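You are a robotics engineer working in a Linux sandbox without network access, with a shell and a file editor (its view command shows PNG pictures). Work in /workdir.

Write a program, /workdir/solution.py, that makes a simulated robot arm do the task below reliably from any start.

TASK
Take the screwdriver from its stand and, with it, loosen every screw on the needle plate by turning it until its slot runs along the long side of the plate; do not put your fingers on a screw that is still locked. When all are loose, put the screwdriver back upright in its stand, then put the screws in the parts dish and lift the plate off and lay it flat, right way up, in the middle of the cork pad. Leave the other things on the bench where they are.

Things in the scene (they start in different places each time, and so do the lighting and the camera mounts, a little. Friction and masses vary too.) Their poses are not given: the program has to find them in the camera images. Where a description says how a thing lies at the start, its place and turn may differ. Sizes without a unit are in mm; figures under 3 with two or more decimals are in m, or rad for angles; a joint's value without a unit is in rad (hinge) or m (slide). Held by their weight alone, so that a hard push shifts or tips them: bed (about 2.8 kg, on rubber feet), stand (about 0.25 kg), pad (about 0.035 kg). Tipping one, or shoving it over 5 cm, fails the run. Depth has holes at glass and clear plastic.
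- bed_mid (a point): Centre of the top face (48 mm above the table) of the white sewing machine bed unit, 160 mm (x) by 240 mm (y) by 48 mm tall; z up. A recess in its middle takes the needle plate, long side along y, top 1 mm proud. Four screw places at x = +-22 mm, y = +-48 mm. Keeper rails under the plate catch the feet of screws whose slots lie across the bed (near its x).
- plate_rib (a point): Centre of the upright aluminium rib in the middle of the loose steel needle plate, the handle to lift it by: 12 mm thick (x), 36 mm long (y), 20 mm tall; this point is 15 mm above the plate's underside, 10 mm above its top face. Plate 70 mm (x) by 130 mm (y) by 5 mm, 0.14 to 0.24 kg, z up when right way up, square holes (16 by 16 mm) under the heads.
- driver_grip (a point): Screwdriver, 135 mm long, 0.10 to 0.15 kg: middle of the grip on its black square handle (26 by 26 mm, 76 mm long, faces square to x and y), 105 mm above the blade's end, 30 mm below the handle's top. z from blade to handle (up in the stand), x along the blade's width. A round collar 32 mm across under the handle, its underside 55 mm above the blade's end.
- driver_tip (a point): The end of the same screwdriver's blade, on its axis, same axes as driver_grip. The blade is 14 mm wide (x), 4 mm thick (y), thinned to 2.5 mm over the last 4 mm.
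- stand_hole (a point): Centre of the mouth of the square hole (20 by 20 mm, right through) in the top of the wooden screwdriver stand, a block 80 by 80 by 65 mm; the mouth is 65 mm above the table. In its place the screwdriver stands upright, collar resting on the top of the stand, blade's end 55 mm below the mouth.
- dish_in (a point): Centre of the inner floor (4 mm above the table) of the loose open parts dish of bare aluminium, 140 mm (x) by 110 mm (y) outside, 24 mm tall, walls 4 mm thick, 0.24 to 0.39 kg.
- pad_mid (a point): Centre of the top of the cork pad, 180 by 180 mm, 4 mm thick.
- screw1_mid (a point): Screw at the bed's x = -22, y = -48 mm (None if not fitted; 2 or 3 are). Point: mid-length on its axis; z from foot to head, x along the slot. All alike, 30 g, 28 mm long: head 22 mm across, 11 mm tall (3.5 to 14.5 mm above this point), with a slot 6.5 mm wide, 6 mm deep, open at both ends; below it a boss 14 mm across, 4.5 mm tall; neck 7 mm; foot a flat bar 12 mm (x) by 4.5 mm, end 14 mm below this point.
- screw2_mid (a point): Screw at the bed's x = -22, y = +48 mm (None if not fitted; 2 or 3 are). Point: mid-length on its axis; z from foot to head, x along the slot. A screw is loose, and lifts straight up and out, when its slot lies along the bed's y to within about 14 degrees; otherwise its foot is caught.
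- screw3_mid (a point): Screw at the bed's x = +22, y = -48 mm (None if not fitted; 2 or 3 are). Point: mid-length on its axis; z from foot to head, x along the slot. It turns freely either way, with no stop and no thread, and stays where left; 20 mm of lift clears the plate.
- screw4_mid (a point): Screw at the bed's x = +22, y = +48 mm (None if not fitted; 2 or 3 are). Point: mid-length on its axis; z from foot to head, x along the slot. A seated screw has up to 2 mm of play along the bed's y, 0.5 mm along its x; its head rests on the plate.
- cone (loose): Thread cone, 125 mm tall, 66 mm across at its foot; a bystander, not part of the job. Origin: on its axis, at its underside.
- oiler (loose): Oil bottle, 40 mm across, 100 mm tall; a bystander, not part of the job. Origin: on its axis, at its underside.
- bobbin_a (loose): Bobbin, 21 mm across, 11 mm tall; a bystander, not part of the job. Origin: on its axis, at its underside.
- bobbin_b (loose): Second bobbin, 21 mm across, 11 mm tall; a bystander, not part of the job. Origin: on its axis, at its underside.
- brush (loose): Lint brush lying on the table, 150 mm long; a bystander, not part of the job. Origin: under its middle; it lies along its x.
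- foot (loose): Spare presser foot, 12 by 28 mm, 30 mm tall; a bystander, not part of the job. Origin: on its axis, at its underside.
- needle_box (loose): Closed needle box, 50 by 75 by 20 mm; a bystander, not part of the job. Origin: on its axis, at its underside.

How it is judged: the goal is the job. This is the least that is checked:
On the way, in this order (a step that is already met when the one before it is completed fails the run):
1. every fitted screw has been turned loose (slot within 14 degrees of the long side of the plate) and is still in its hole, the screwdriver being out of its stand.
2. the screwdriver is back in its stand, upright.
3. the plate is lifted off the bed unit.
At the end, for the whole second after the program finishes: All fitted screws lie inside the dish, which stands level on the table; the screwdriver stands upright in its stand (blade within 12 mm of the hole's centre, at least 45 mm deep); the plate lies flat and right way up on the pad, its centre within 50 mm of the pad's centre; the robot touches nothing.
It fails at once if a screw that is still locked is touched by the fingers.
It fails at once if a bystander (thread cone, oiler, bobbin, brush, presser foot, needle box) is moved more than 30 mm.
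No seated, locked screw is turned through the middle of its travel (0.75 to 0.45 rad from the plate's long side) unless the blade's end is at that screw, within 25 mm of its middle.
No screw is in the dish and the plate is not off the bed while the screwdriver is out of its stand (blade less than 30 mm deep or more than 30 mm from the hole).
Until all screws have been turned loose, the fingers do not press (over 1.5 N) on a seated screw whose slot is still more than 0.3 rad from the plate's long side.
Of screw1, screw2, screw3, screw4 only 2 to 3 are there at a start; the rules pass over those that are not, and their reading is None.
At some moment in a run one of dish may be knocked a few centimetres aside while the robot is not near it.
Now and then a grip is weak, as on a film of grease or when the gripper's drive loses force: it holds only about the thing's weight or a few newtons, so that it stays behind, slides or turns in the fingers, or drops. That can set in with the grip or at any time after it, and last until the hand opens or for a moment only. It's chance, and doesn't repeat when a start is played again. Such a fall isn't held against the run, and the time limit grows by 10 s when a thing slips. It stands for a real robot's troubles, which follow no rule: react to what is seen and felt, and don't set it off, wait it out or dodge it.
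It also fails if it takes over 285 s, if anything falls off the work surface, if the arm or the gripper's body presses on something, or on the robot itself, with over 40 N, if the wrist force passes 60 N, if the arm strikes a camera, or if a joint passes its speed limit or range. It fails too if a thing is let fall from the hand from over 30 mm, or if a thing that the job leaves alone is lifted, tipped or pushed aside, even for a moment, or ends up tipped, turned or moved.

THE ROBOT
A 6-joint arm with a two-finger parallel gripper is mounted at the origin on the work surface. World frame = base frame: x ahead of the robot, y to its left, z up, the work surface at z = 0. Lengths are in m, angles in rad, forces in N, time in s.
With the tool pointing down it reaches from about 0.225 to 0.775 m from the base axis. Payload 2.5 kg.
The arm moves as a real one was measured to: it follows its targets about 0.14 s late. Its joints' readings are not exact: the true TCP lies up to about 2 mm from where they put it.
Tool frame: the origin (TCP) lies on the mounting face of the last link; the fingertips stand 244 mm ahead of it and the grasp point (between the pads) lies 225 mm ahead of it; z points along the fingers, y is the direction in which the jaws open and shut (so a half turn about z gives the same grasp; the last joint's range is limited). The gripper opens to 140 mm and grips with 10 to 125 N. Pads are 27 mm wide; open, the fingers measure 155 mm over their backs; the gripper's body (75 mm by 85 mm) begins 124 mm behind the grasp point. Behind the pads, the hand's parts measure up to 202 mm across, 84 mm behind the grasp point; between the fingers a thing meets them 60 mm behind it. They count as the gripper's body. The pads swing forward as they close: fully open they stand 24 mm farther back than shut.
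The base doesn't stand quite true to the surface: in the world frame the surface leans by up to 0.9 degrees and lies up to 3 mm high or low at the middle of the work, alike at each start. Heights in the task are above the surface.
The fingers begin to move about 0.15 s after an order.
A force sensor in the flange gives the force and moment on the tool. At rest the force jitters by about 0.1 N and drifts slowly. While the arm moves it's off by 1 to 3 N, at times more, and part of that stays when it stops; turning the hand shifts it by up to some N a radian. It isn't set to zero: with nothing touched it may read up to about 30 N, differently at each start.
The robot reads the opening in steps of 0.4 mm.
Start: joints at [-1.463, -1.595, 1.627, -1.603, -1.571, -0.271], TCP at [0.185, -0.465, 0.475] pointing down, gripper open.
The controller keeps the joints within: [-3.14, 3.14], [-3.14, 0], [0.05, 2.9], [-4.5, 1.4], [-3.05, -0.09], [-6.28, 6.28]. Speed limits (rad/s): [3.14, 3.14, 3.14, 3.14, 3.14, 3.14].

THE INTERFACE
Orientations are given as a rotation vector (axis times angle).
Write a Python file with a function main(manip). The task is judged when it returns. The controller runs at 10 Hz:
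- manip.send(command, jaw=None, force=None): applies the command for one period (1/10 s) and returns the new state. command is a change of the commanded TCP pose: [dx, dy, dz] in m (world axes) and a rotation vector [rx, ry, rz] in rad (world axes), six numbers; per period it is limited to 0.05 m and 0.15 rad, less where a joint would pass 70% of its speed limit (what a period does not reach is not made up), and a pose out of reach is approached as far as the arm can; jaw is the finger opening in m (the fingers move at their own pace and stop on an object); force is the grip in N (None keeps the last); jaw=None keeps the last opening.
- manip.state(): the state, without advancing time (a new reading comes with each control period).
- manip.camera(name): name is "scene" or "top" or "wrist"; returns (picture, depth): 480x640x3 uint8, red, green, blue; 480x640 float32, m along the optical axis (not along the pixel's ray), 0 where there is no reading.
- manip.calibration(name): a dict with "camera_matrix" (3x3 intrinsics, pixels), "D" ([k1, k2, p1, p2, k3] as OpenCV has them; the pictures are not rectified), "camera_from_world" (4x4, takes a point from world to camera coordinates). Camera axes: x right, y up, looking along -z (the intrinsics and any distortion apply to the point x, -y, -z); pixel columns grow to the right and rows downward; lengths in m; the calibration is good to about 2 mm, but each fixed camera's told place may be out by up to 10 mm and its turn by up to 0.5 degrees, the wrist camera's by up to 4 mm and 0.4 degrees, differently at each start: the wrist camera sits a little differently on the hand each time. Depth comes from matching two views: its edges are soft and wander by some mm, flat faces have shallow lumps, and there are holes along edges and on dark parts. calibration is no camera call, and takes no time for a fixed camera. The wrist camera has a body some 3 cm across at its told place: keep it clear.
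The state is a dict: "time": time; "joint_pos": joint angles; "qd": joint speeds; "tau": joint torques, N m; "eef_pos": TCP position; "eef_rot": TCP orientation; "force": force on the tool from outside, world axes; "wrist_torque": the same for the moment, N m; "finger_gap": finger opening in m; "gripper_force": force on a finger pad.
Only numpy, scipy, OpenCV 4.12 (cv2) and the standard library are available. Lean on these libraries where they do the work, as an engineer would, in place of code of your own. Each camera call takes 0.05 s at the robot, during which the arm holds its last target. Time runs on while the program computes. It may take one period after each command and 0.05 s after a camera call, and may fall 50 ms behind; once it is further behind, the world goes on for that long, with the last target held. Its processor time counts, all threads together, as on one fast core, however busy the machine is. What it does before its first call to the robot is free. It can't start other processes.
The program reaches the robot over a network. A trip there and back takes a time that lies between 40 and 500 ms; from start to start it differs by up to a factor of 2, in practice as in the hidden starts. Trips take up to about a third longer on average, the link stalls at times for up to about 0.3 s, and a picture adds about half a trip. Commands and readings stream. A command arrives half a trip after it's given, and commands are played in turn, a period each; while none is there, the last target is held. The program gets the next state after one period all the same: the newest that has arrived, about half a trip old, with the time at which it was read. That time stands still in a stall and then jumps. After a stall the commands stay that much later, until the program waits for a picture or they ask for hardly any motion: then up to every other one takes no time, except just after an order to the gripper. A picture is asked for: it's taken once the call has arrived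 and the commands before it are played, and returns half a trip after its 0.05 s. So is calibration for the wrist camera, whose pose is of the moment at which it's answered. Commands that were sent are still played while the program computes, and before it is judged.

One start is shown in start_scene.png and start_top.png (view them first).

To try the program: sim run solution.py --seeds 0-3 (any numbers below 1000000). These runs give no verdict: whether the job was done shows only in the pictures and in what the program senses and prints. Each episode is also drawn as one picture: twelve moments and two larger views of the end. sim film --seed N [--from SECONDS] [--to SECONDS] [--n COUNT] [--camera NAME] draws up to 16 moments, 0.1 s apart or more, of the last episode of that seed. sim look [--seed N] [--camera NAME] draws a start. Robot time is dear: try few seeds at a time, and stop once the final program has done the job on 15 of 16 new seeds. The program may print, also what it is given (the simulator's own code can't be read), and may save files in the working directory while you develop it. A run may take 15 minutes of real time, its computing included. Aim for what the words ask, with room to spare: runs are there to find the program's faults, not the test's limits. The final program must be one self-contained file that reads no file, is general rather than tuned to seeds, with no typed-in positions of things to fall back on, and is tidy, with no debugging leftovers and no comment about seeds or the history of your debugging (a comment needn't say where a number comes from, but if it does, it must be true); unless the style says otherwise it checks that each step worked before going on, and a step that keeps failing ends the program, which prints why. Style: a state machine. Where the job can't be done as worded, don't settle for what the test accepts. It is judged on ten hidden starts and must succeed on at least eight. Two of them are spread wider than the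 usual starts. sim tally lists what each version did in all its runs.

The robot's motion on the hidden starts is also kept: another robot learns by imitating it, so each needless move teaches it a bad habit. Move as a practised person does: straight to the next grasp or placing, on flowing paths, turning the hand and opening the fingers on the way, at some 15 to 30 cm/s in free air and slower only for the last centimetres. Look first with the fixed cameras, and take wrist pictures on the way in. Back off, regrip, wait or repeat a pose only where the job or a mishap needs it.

View /workdir/start_scene.png

View /workdir/start_top.png

```bash
cd /workdir; ls -la; sim --help; sim run --help; nproc; python3 -c "import matplotlib" 
```

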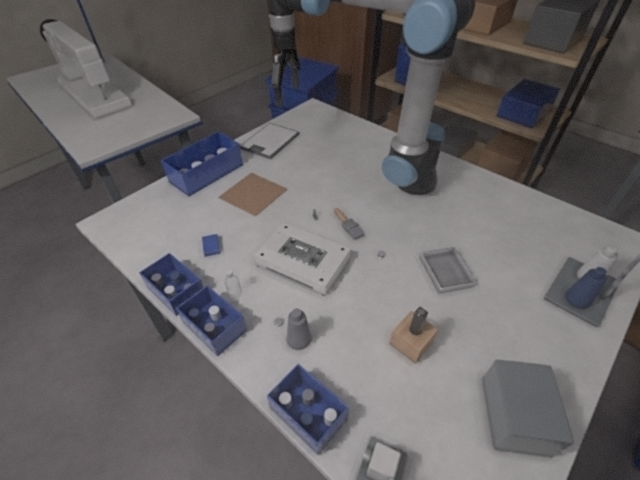

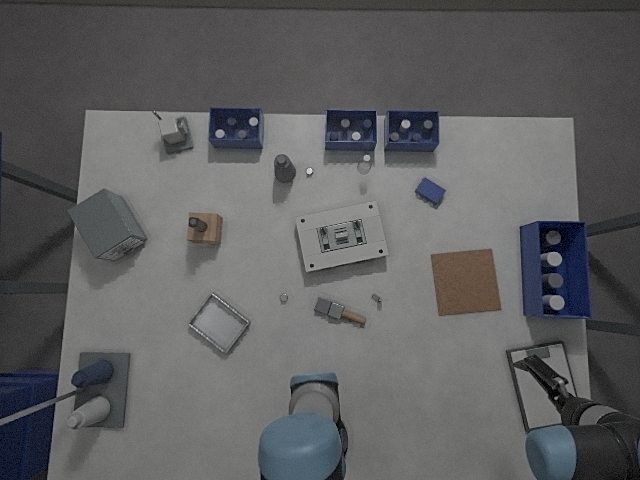

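```text
total 816
drwxr-xr-x  3 agent agent   4096 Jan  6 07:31 .
drwxr-xr-x 23 root  root    4096 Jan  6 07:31 ..
drwxr-xr-x  2 agent agent   4096 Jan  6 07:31 pics
-rw-r--r--  1 agent agent 386203 Jan  1  1970 start_scene.png
-rw-r--r--  1 agent agent 432982 Jan  1  1970 start_top.png
usage: sim [-h] {run,look,film,tally} ...

positional arguments:
  {run,look,film,tally}

options:
  -h, --help            show this help message and exit
usage: sim run [-h] [--seeds SEEDS] [--film] program

positional arguments:
  program

options:
  -h, --help     show this help message and exit
  --seeds SEEDS
  --film
4
Traceback (most recent call last):
  File "<string>", line 1, in <module>
    import matplotlib
ModuleNotFoundError: No module named 'matplotlib'
```

```bash
cd /workdir; sim look --help; sim film --help; for s in 1 2 3 4 5 6; do sim look --seed $s --camera top; done; ls pics; python3 -c "import cv2,scipy,numpy;print(cv2.__version__,scipy.__version__,numpy.__version__)"
```

```text
usage: sim look [-h] [--seed SEED] [--camera CAMERA]

options:
  -h, --help       show this help message and exit
  --seed SEED
  --camera CAMERA
usage: sim film [-h] [--seed SEED] [--from START] [--to STOP] [--n N]
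                [--camera CAMERA]

options:
  -h, --help       show this help message and exit
  --seed SEED
  --from START
  --to STOP
  --n N
  --camera CAMERA
picture: /workdir/pics/look_1.png
picture: /workdir/pics/look_2.png
picture: /workdir/pics/look_3.png
picture: /workdir/pics/look_4.png
picture: /workdir/pics/look_5.png
picture: /workdir/pics/look_6.png
look_1.png
look_2.png
look_3.png
look_4.png
look_5.png
look_6.png
4.12.0 1.16.1 2.3.5
```

```bash
cd /workdir; cat > m.py <<E
import cv2,numpy as np
a=[cv2.imread(f'pics/look_{i}.png') for i in range(1,7)]
print(a[0].shape)
cv2.imwrite('m.png',np.vstack([np.hstack(a[:3]),np.hstack(a[3:])]))
E
python3 m.py
```

View /workdir/m.png

```text
(480, 640, 3)
```

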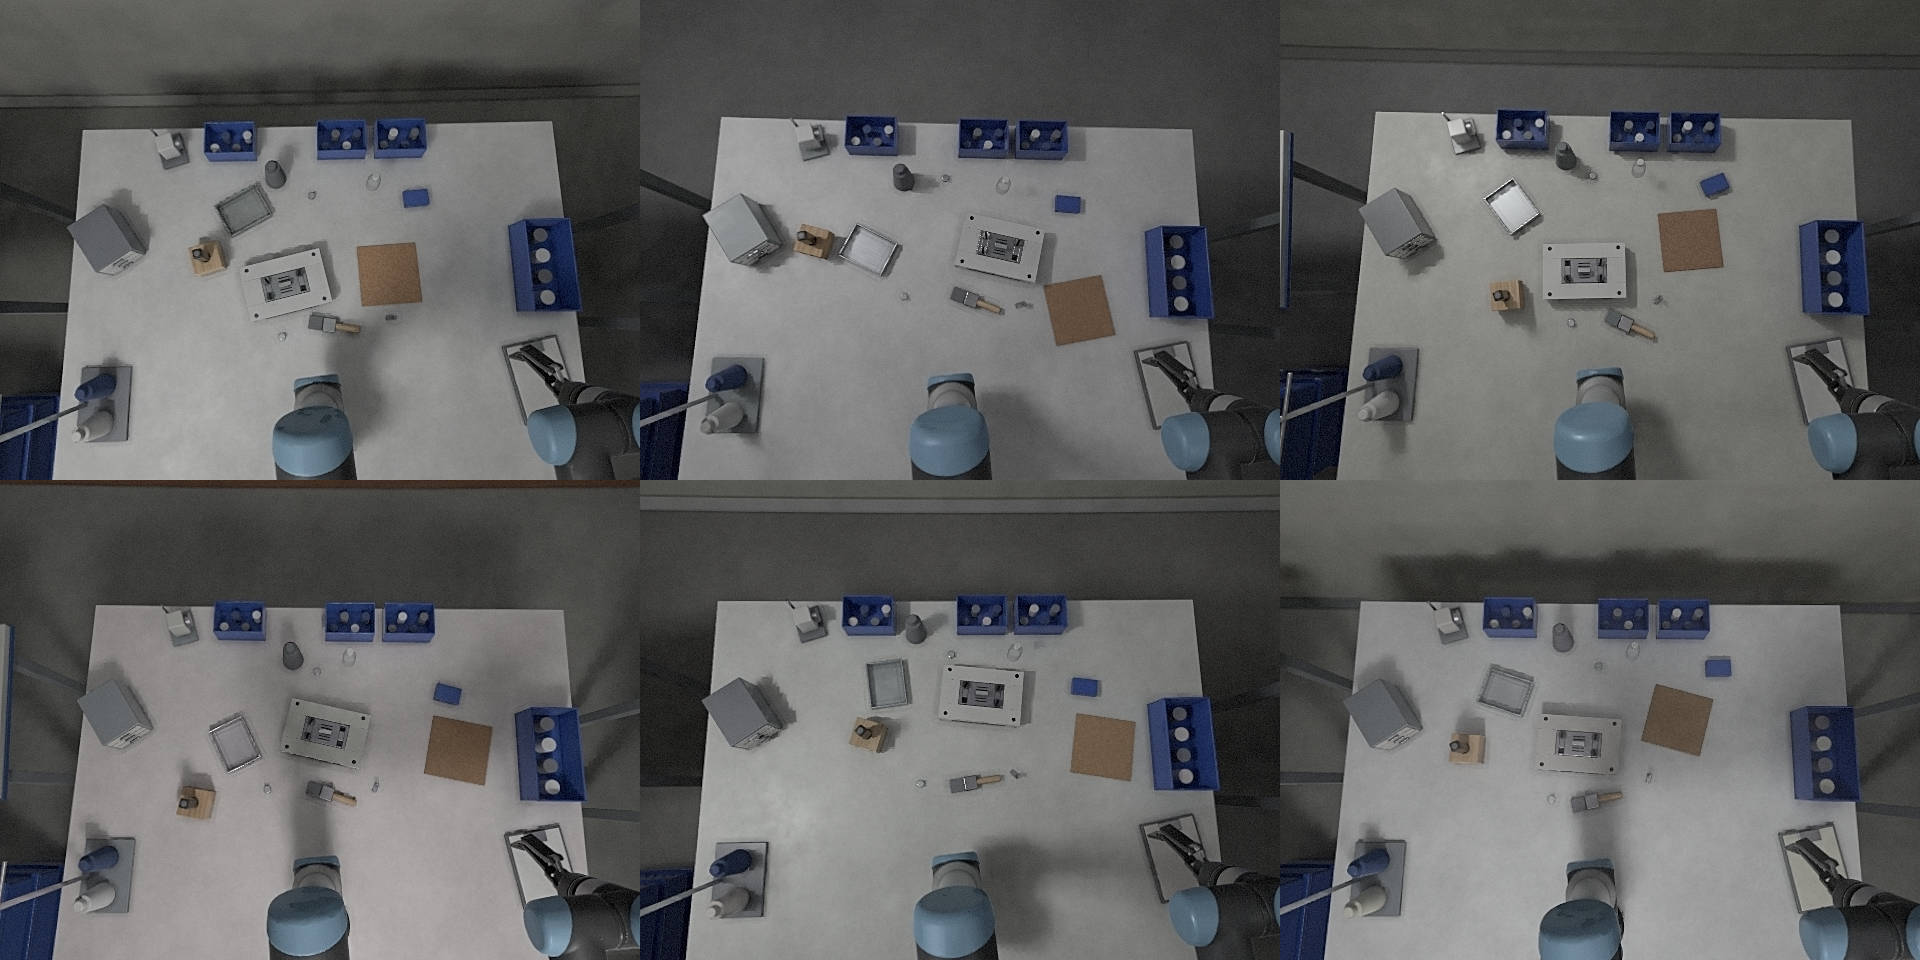

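```bash
cd /workdir; mkdir -p d; cat > p0.py <<E
import numpy as np,pickle,time,os
def main(manip):
    np.set_printoptions(precision=4,suppress=True)
    o={}
    print(manip.state())
    for n in ['top','scene','wrist']:
        o[n]=(*manip.camera(n),manip.calibration(n)); print(n,o[n][2],manip.state()['time'])
    o['s']=manip.state()
    k=len([f for f in os.listdir('/workdir/d') if f.startswith('f')])
    pickle.dump(o,open('/workdir/d/f%d_%d.pkl'%(k,os.getpid()),'wb'))
E
time sim run p0.py --seeds 0; ls d pics
```

```text
seed 0: ran (1.87 s)
  peaks (forces smoothed over 0.04 s; joint_speed as a share of its limit): {'wrist_N': 0.02, 'joint_speed': 0.0}
  printed:
    {'time': 0.0, 'joint_pos': array([-1.4633, -1.5945,  1.6272, -1.6035, -1.5708, -0.2713]), 'qd': array([ 0.0014, -0.0005, -0.0028, -0.0019, -0.0017, -0.0002]), 'tau': array([  0.0044, -23.0088, -23.6778,  -2.6216,  -0.0055,   0.0027]), 'eef_pos': array([ 0.1849, -0.4646,  0.4751]), 'eef_rot': array([ 2.5999, -1.7635, -0.    ]), 'force': array([ 2.4967,  4.425 , -7.3881]), 'wrist_torque': array([ 0.1422, -0.0137,  0.0404]), 'gripper_force': 0.0, 'finger_gap': 0.140118}
    top {'camera_matrix': array([[412.0265,   0.    , 318.3902],
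           [  0.    , 412.0265, 239.5246],
           [  0.    ,   0.    ,   1.    ]]), 'D': array([0.0234, 0.    , 0.    , 0.    , 0.    ]), 'camera_from_world': array([[-0.0102, -0.9999,  0.0093,  0.0053],
           [ 0.986 , -0.0085,  0.1664, -0.5699],
           [-0.1663,  0.0108,  0.986 , -1.14  ],
           [ 0.    ,  0.    ,  0.    ,  1.    ]])} 0.1333
    scene {'camera_matrix': array([[387.0697,   0.    , 316.5583],
           [  0.    , 387.0697, 245.527 ],
           [  0.    ,   0.    ,   1.    ]]), 'D': array([0.0057, 0.    , 0.    , 0.    , 0.    ]), 'camera_from_world': array([[-0.6766,  0.7363,  0.0003,  0.3542],
           [-0.5479, -0.5038,  0.6678,  0.2489],
           [ 0.4918,  0.4517,  0.7443, -1.4776],
           [ 0.    ,  0.    ,  0.    ,  1.    ]])} 0.3
    wrist {'camera_matrix': array([[466.6336,   0.    , 319.3467],
           [  0.    , 466.6336, 243.5392],
           [  0.    ,   0.    ,   1.    ]]), 'D': array([-0.0935,  0.    ,  0.    ,  0.    ,  0.    ]), 'camera_from_world': array([[-0.9293, -0.3692,  0.0011,  0.0158],
           [ 0.3588, -0.9038, -0.2333, -0.4542],
           [ 0.0871, -0.2164,  0.9724, -0.5781],
           [ 0.    ,  0.    ,  0.    ,  1.    ]])} 0.5417
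1 run
d:
f0_1191.pkl

pics:
look_1.png
look_2.png
look_3.png
look_4.png
look_5.png
look_6.png

real	0m3.752s
user	0m0.029s
sys	0m0.004s
```

```bash
cd /workdir; sim run p0.py --seeds 1-7 >/dev/null; cat > a.py <<E
import pickle,glob,numpy as np,cv2
from scipy.spatial.transform import Rotation as R
np.set_printoptions(precision=4,suppress=True)
for f in sorted(glob.glob('d/f*')):
    o=pickle.load(open(f,'rb'));s=o['s']
    T=np.eye(4);T[:3,:3]=R.from_rotvec(s['eef_rot']).as_matrix();T[:3,3]=s['eef_pos']
    print(f);print((np.linalg.inv(T)@np.linalg.inv(o['wrist'][2]['camera_from_world']))[:3], o['wrist'][2]['camera_matrix'][0],o['wrist'][2]['D'])
    print(np.linalg.inv(o['top'][2]['camera_from_world'])[:3,3],np.linalg.inv(o['scene'][2]['camera_from_world'])[:3,3])
o=pickle.load(open(sorted(glob.glob('d/f*'))[0],'rb'))
r=[]
for n in ['top','scene','wrist']:
    im,d,c=o[n]
    v=d[d>0];lo,hi=np.percentile(v,[2,70])
    dd=cv2.applyColorMap(np.clip((d-lo)/(hi-lo)*255,0,255).astype('u1'),cv2.COLORMAP_JET);dd[d==0]=0
    r.append(np.vstack([im[...,::-1],dd]))
cv2.imwrite('m.png',np.hstack(r))
E
python3 a.py; ls -lt d
```

View /workdir/m.png

```text
d/f0_1191.pkl
[[-0.0006  0.9724  0.2333  0.0765]
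 [ 1.      0.0009 -0.0009 -0.0159]
 [-0.0011  0.2333 -0.9724  0.0189]] [466.6336   0.     319.3467] [-0.0935  0.      0.      0.      0.    ]
[0.3723 0.0128 1.2188] [1.1028 0.5321 0.9335]
d/f1_1347.pkl
[[-0.0006  0.9724  0.2333  0.0765]
 [ 1.      0.0008 -0.0009 -0.0159]
 [-0.0011  0.2333 -0.9724  0.0189]] [466.6336   0.     319.3467] [-0.0935  0.      0.      0.      0.    ]
[0.3646 0.0401 1.2462] [1.121  0.5413 0.9154]
d/f2_1348.pkl
[[-0.0006  0.9724  0.2333  0.0765]
 [ 1.      0.0008 -0.0009 -0.0159]
 [-0.0011  0.2333 -0.9724  0.0189]] [466.6336   0.     319.3467] [-0.0935  0.      0.      0.      0.    ]
[0.3772 0.0236 1.2465] [1.1215 0.5268 0.917 ]
d/f3_1344.pkl
[[-0.0006  0.9724  0.2333  0.0765]
 [ 1.      0.0009 -0.0009 -0.0159]
 [-0.0011  0.2333 -0.9724  0.0189]] [466.6336   0.     319.3467] [-0.0935  0.      0.      0.      0.    ]
[0.3498 0.025  1.2365] [1.1076 0.5115 0.8915]
d/f4_1352.pkl
[[-0.0006  0.9724  0.2333  0.0765]
 [ 1.      0.0008 -0.0009 -0.0159]
 [-0.0011  0.2333 -0.9724  0.0189]] [466.6336   0.     319.3467] [-0.0935  0.      0.      0.      0.    ]
[0.3516 0.0114 1.2382] [1.1186 0.5507 0.9199]
d/f5_1879.pkl
[[-0.0006  0.9724  0.2333  0.0765]
 [ 1.      0.0008 -0.0009 -0.0159]
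 [-0.0011  0.2333 -0.9724  0.0189]] [466.6336   0.     319.3467] [-0.0935  0.      0.      0.      0.    ]
[0.3619 0.0355 1.227 ] [1.1112 0.5223 0.9178]
d/f6_1882.pkl
[[-0.0006  0.9724  0.2333  0.0765]
 [ 1.      0.0009 -0.0009 -0.0159]
 [-0.0011  0.2333 -0.9724  0.0189]] [466.6336   0.     319.3467] [-0.0935  0.      0.      0.      0.    ]
[0.3872 0.0105 1.2326] [1.1055 0.5296 0.9255]
d/f7_1885.pkl
[[-0.0006  0.9724  0.2333  0.0765]
 [ 1.      0.0009 -0.0009 -0.0159]
 [-0.0011  0.2333 -0.9724  0.0189]] [466.6336   0.     319.3467] [-0.0935  0.      0.      0.      0.    ]
[0.3457 0.0134 1.2216] [1.0963 0.5179 0.892 ]
total 50432
-rw-r--r-- 1 agent agent 6453355 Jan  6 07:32 f7_1885.pkl
-rw-r--r-- 1 agent agent 6453355 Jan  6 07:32 f6_1882.pkl
-rw-r--r-- 1 agent agent 6453355 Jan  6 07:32 f5_1879.pkl
-rw-r--r-- 1 agent agent 6453355 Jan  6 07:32 f4_1352.pkl
-rw-r--r-- 1 agent agent 6453355 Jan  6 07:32 f3_1344.pkl
-rw-r--r-- 1 agent agent 6453355 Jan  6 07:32 f2_1348.pkl
-rw-r--r-- 1 agent agent 6453355 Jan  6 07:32 f1_1347.pkl
-rw-r--r-- 1 agent agent 6453355 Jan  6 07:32 f0_1191.pkl
```

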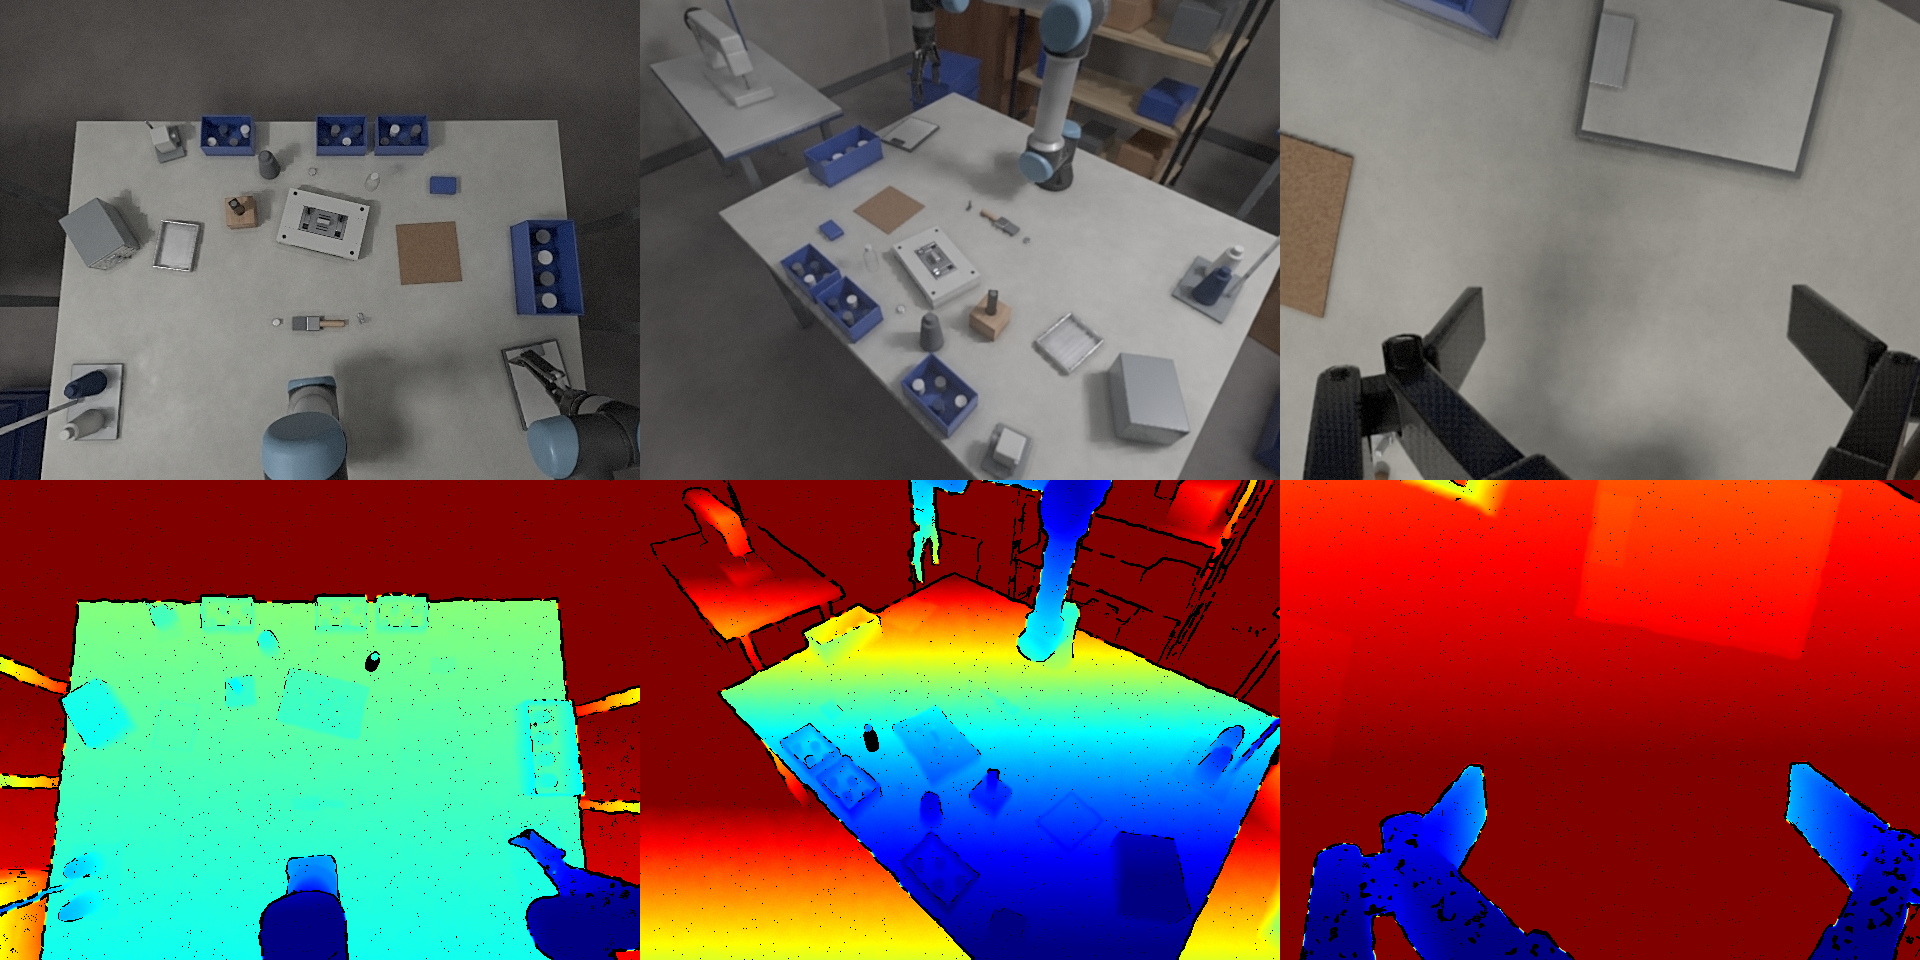

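```bash
cd /workdir; cat > a.py <<E
import pickle,glob,numpy as np,cv2
np.set_printoptions(precision=4,suppress=True)
def cloud(d,c):
    v,u=np.mgrid[:480,:640]
    n=cv2.undistortPoints(np.c_[u.ravel(),v.ravel()].astype('f4')[:,None],c['camera_matrix'],c['D']).reshape(480,640,2)
    P=np.dstack([n[...,0]*d,-n[...,1]*d,-d]);T=np.linalg.inv(c['camera_from_world'])
    return P@T[:3,:3].T+T[:3,3]
r=[]
for f in sorted(glob.glob('d/f*')):
  o=pickle.load(open(f,'rb'))
  for n in ['top','scene']:
    im,d,c=o[n];P=cloud(d,c)
    m=(d>0)&(abs(P[...,2])<.03)&(P[...,0]>.15)&(P[...,0]<.8)&(abs(P[...,1])<.55)
    Q=P[m];A=np.c_[Q[:,:2]-[.5,0],np.ones(len(Q))];k=np.ones(len(Q),bool)
    for t in [.01,.005,.003,.003]:
        w=np.linalg.lstsq(A[k],Q[k,2],rcond=None)[0];e=Q[:,2]-A@w;k=abs(e)<t
    print(f,n,w,e[k].std())
    h=P[...,2]-(P[...,:2]-[.5,0])@w[:2]-w[2]
    dd=cv2.applyColorMap(np.clip((h+.005)/.08*255,0,255).astype('u1'),cv2.COLORMAP_TURBO);dd[d==0]=0
    if n=='top': r.append(cv2.resize(np.hstack([im[140:360,130:500,::-1],dd[140:360,130:500]]),None,fx=2,fy=2,interpolation=cv2.INTER_NEAREST))
cv2.imwrite('m.png',np.vstack(r[:3]))
E
python3 a.py
```

View /workdir/m.png

```text
d/f0_1191.pkl top [ 0.0059 -0.0062  0.0026] 0.001597725781890116
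d/f0_1191.pkl scene [ 0.002  -0.0014  0.0011] 0.0015310726587977382
d/f1_1347.pkl top [ 0.0107 -0.0069  0.0051] 0.001610402248425732
d/f1_1347.pkl scene [ 0.0081  0.0001 -0.0105] 0.001517703449542432
d/f2_1348.pkl top [ 0.0065 -0.0134  0.0018] 0.001600785662420409
d/f2_1348.pkl scene [ 0.0097 -0.0105 -0.0085] 0.001534995194461962
d/f3_1344.pkl top [ 0.0049 -0.0003 -0.0021] 0.001603395055708496
d/f3_1344.pkl scene [ 0.0092 -0.003  -0.0105] 0.0015183157492868289
d/f4_1352.pkl top [ 0.0045 -0.008  -0.0079] 0.0016095077235359996
d/f4_1352.pkl scene [ 0.0027 -0.0069  0.0066] 0.0015254539343550937
d/f5_1879.pkl top [ 0.0072 -0.008  -0.0061] 0.0015996405334827899
d/f5_1879.pkl scene [ 0.0045 -0.0111  0.0016] 0.0015241397852085988
d/f6_1882.pkl top [ 0.009  -0.0146  0.0008] 0.0015958888358190994
d/f6_1882.pkl scene [ 0.012  -0.0071  0.001 ] 0.001532697075914092
d/f7_1885.pkl top [ 0.0129 -0.009  -0.0058] 0.0016018218289847843
d/f7_1885.pkl scene [ 0.0022 -0.0055 -0.0029] 0.0015167173079024987
```

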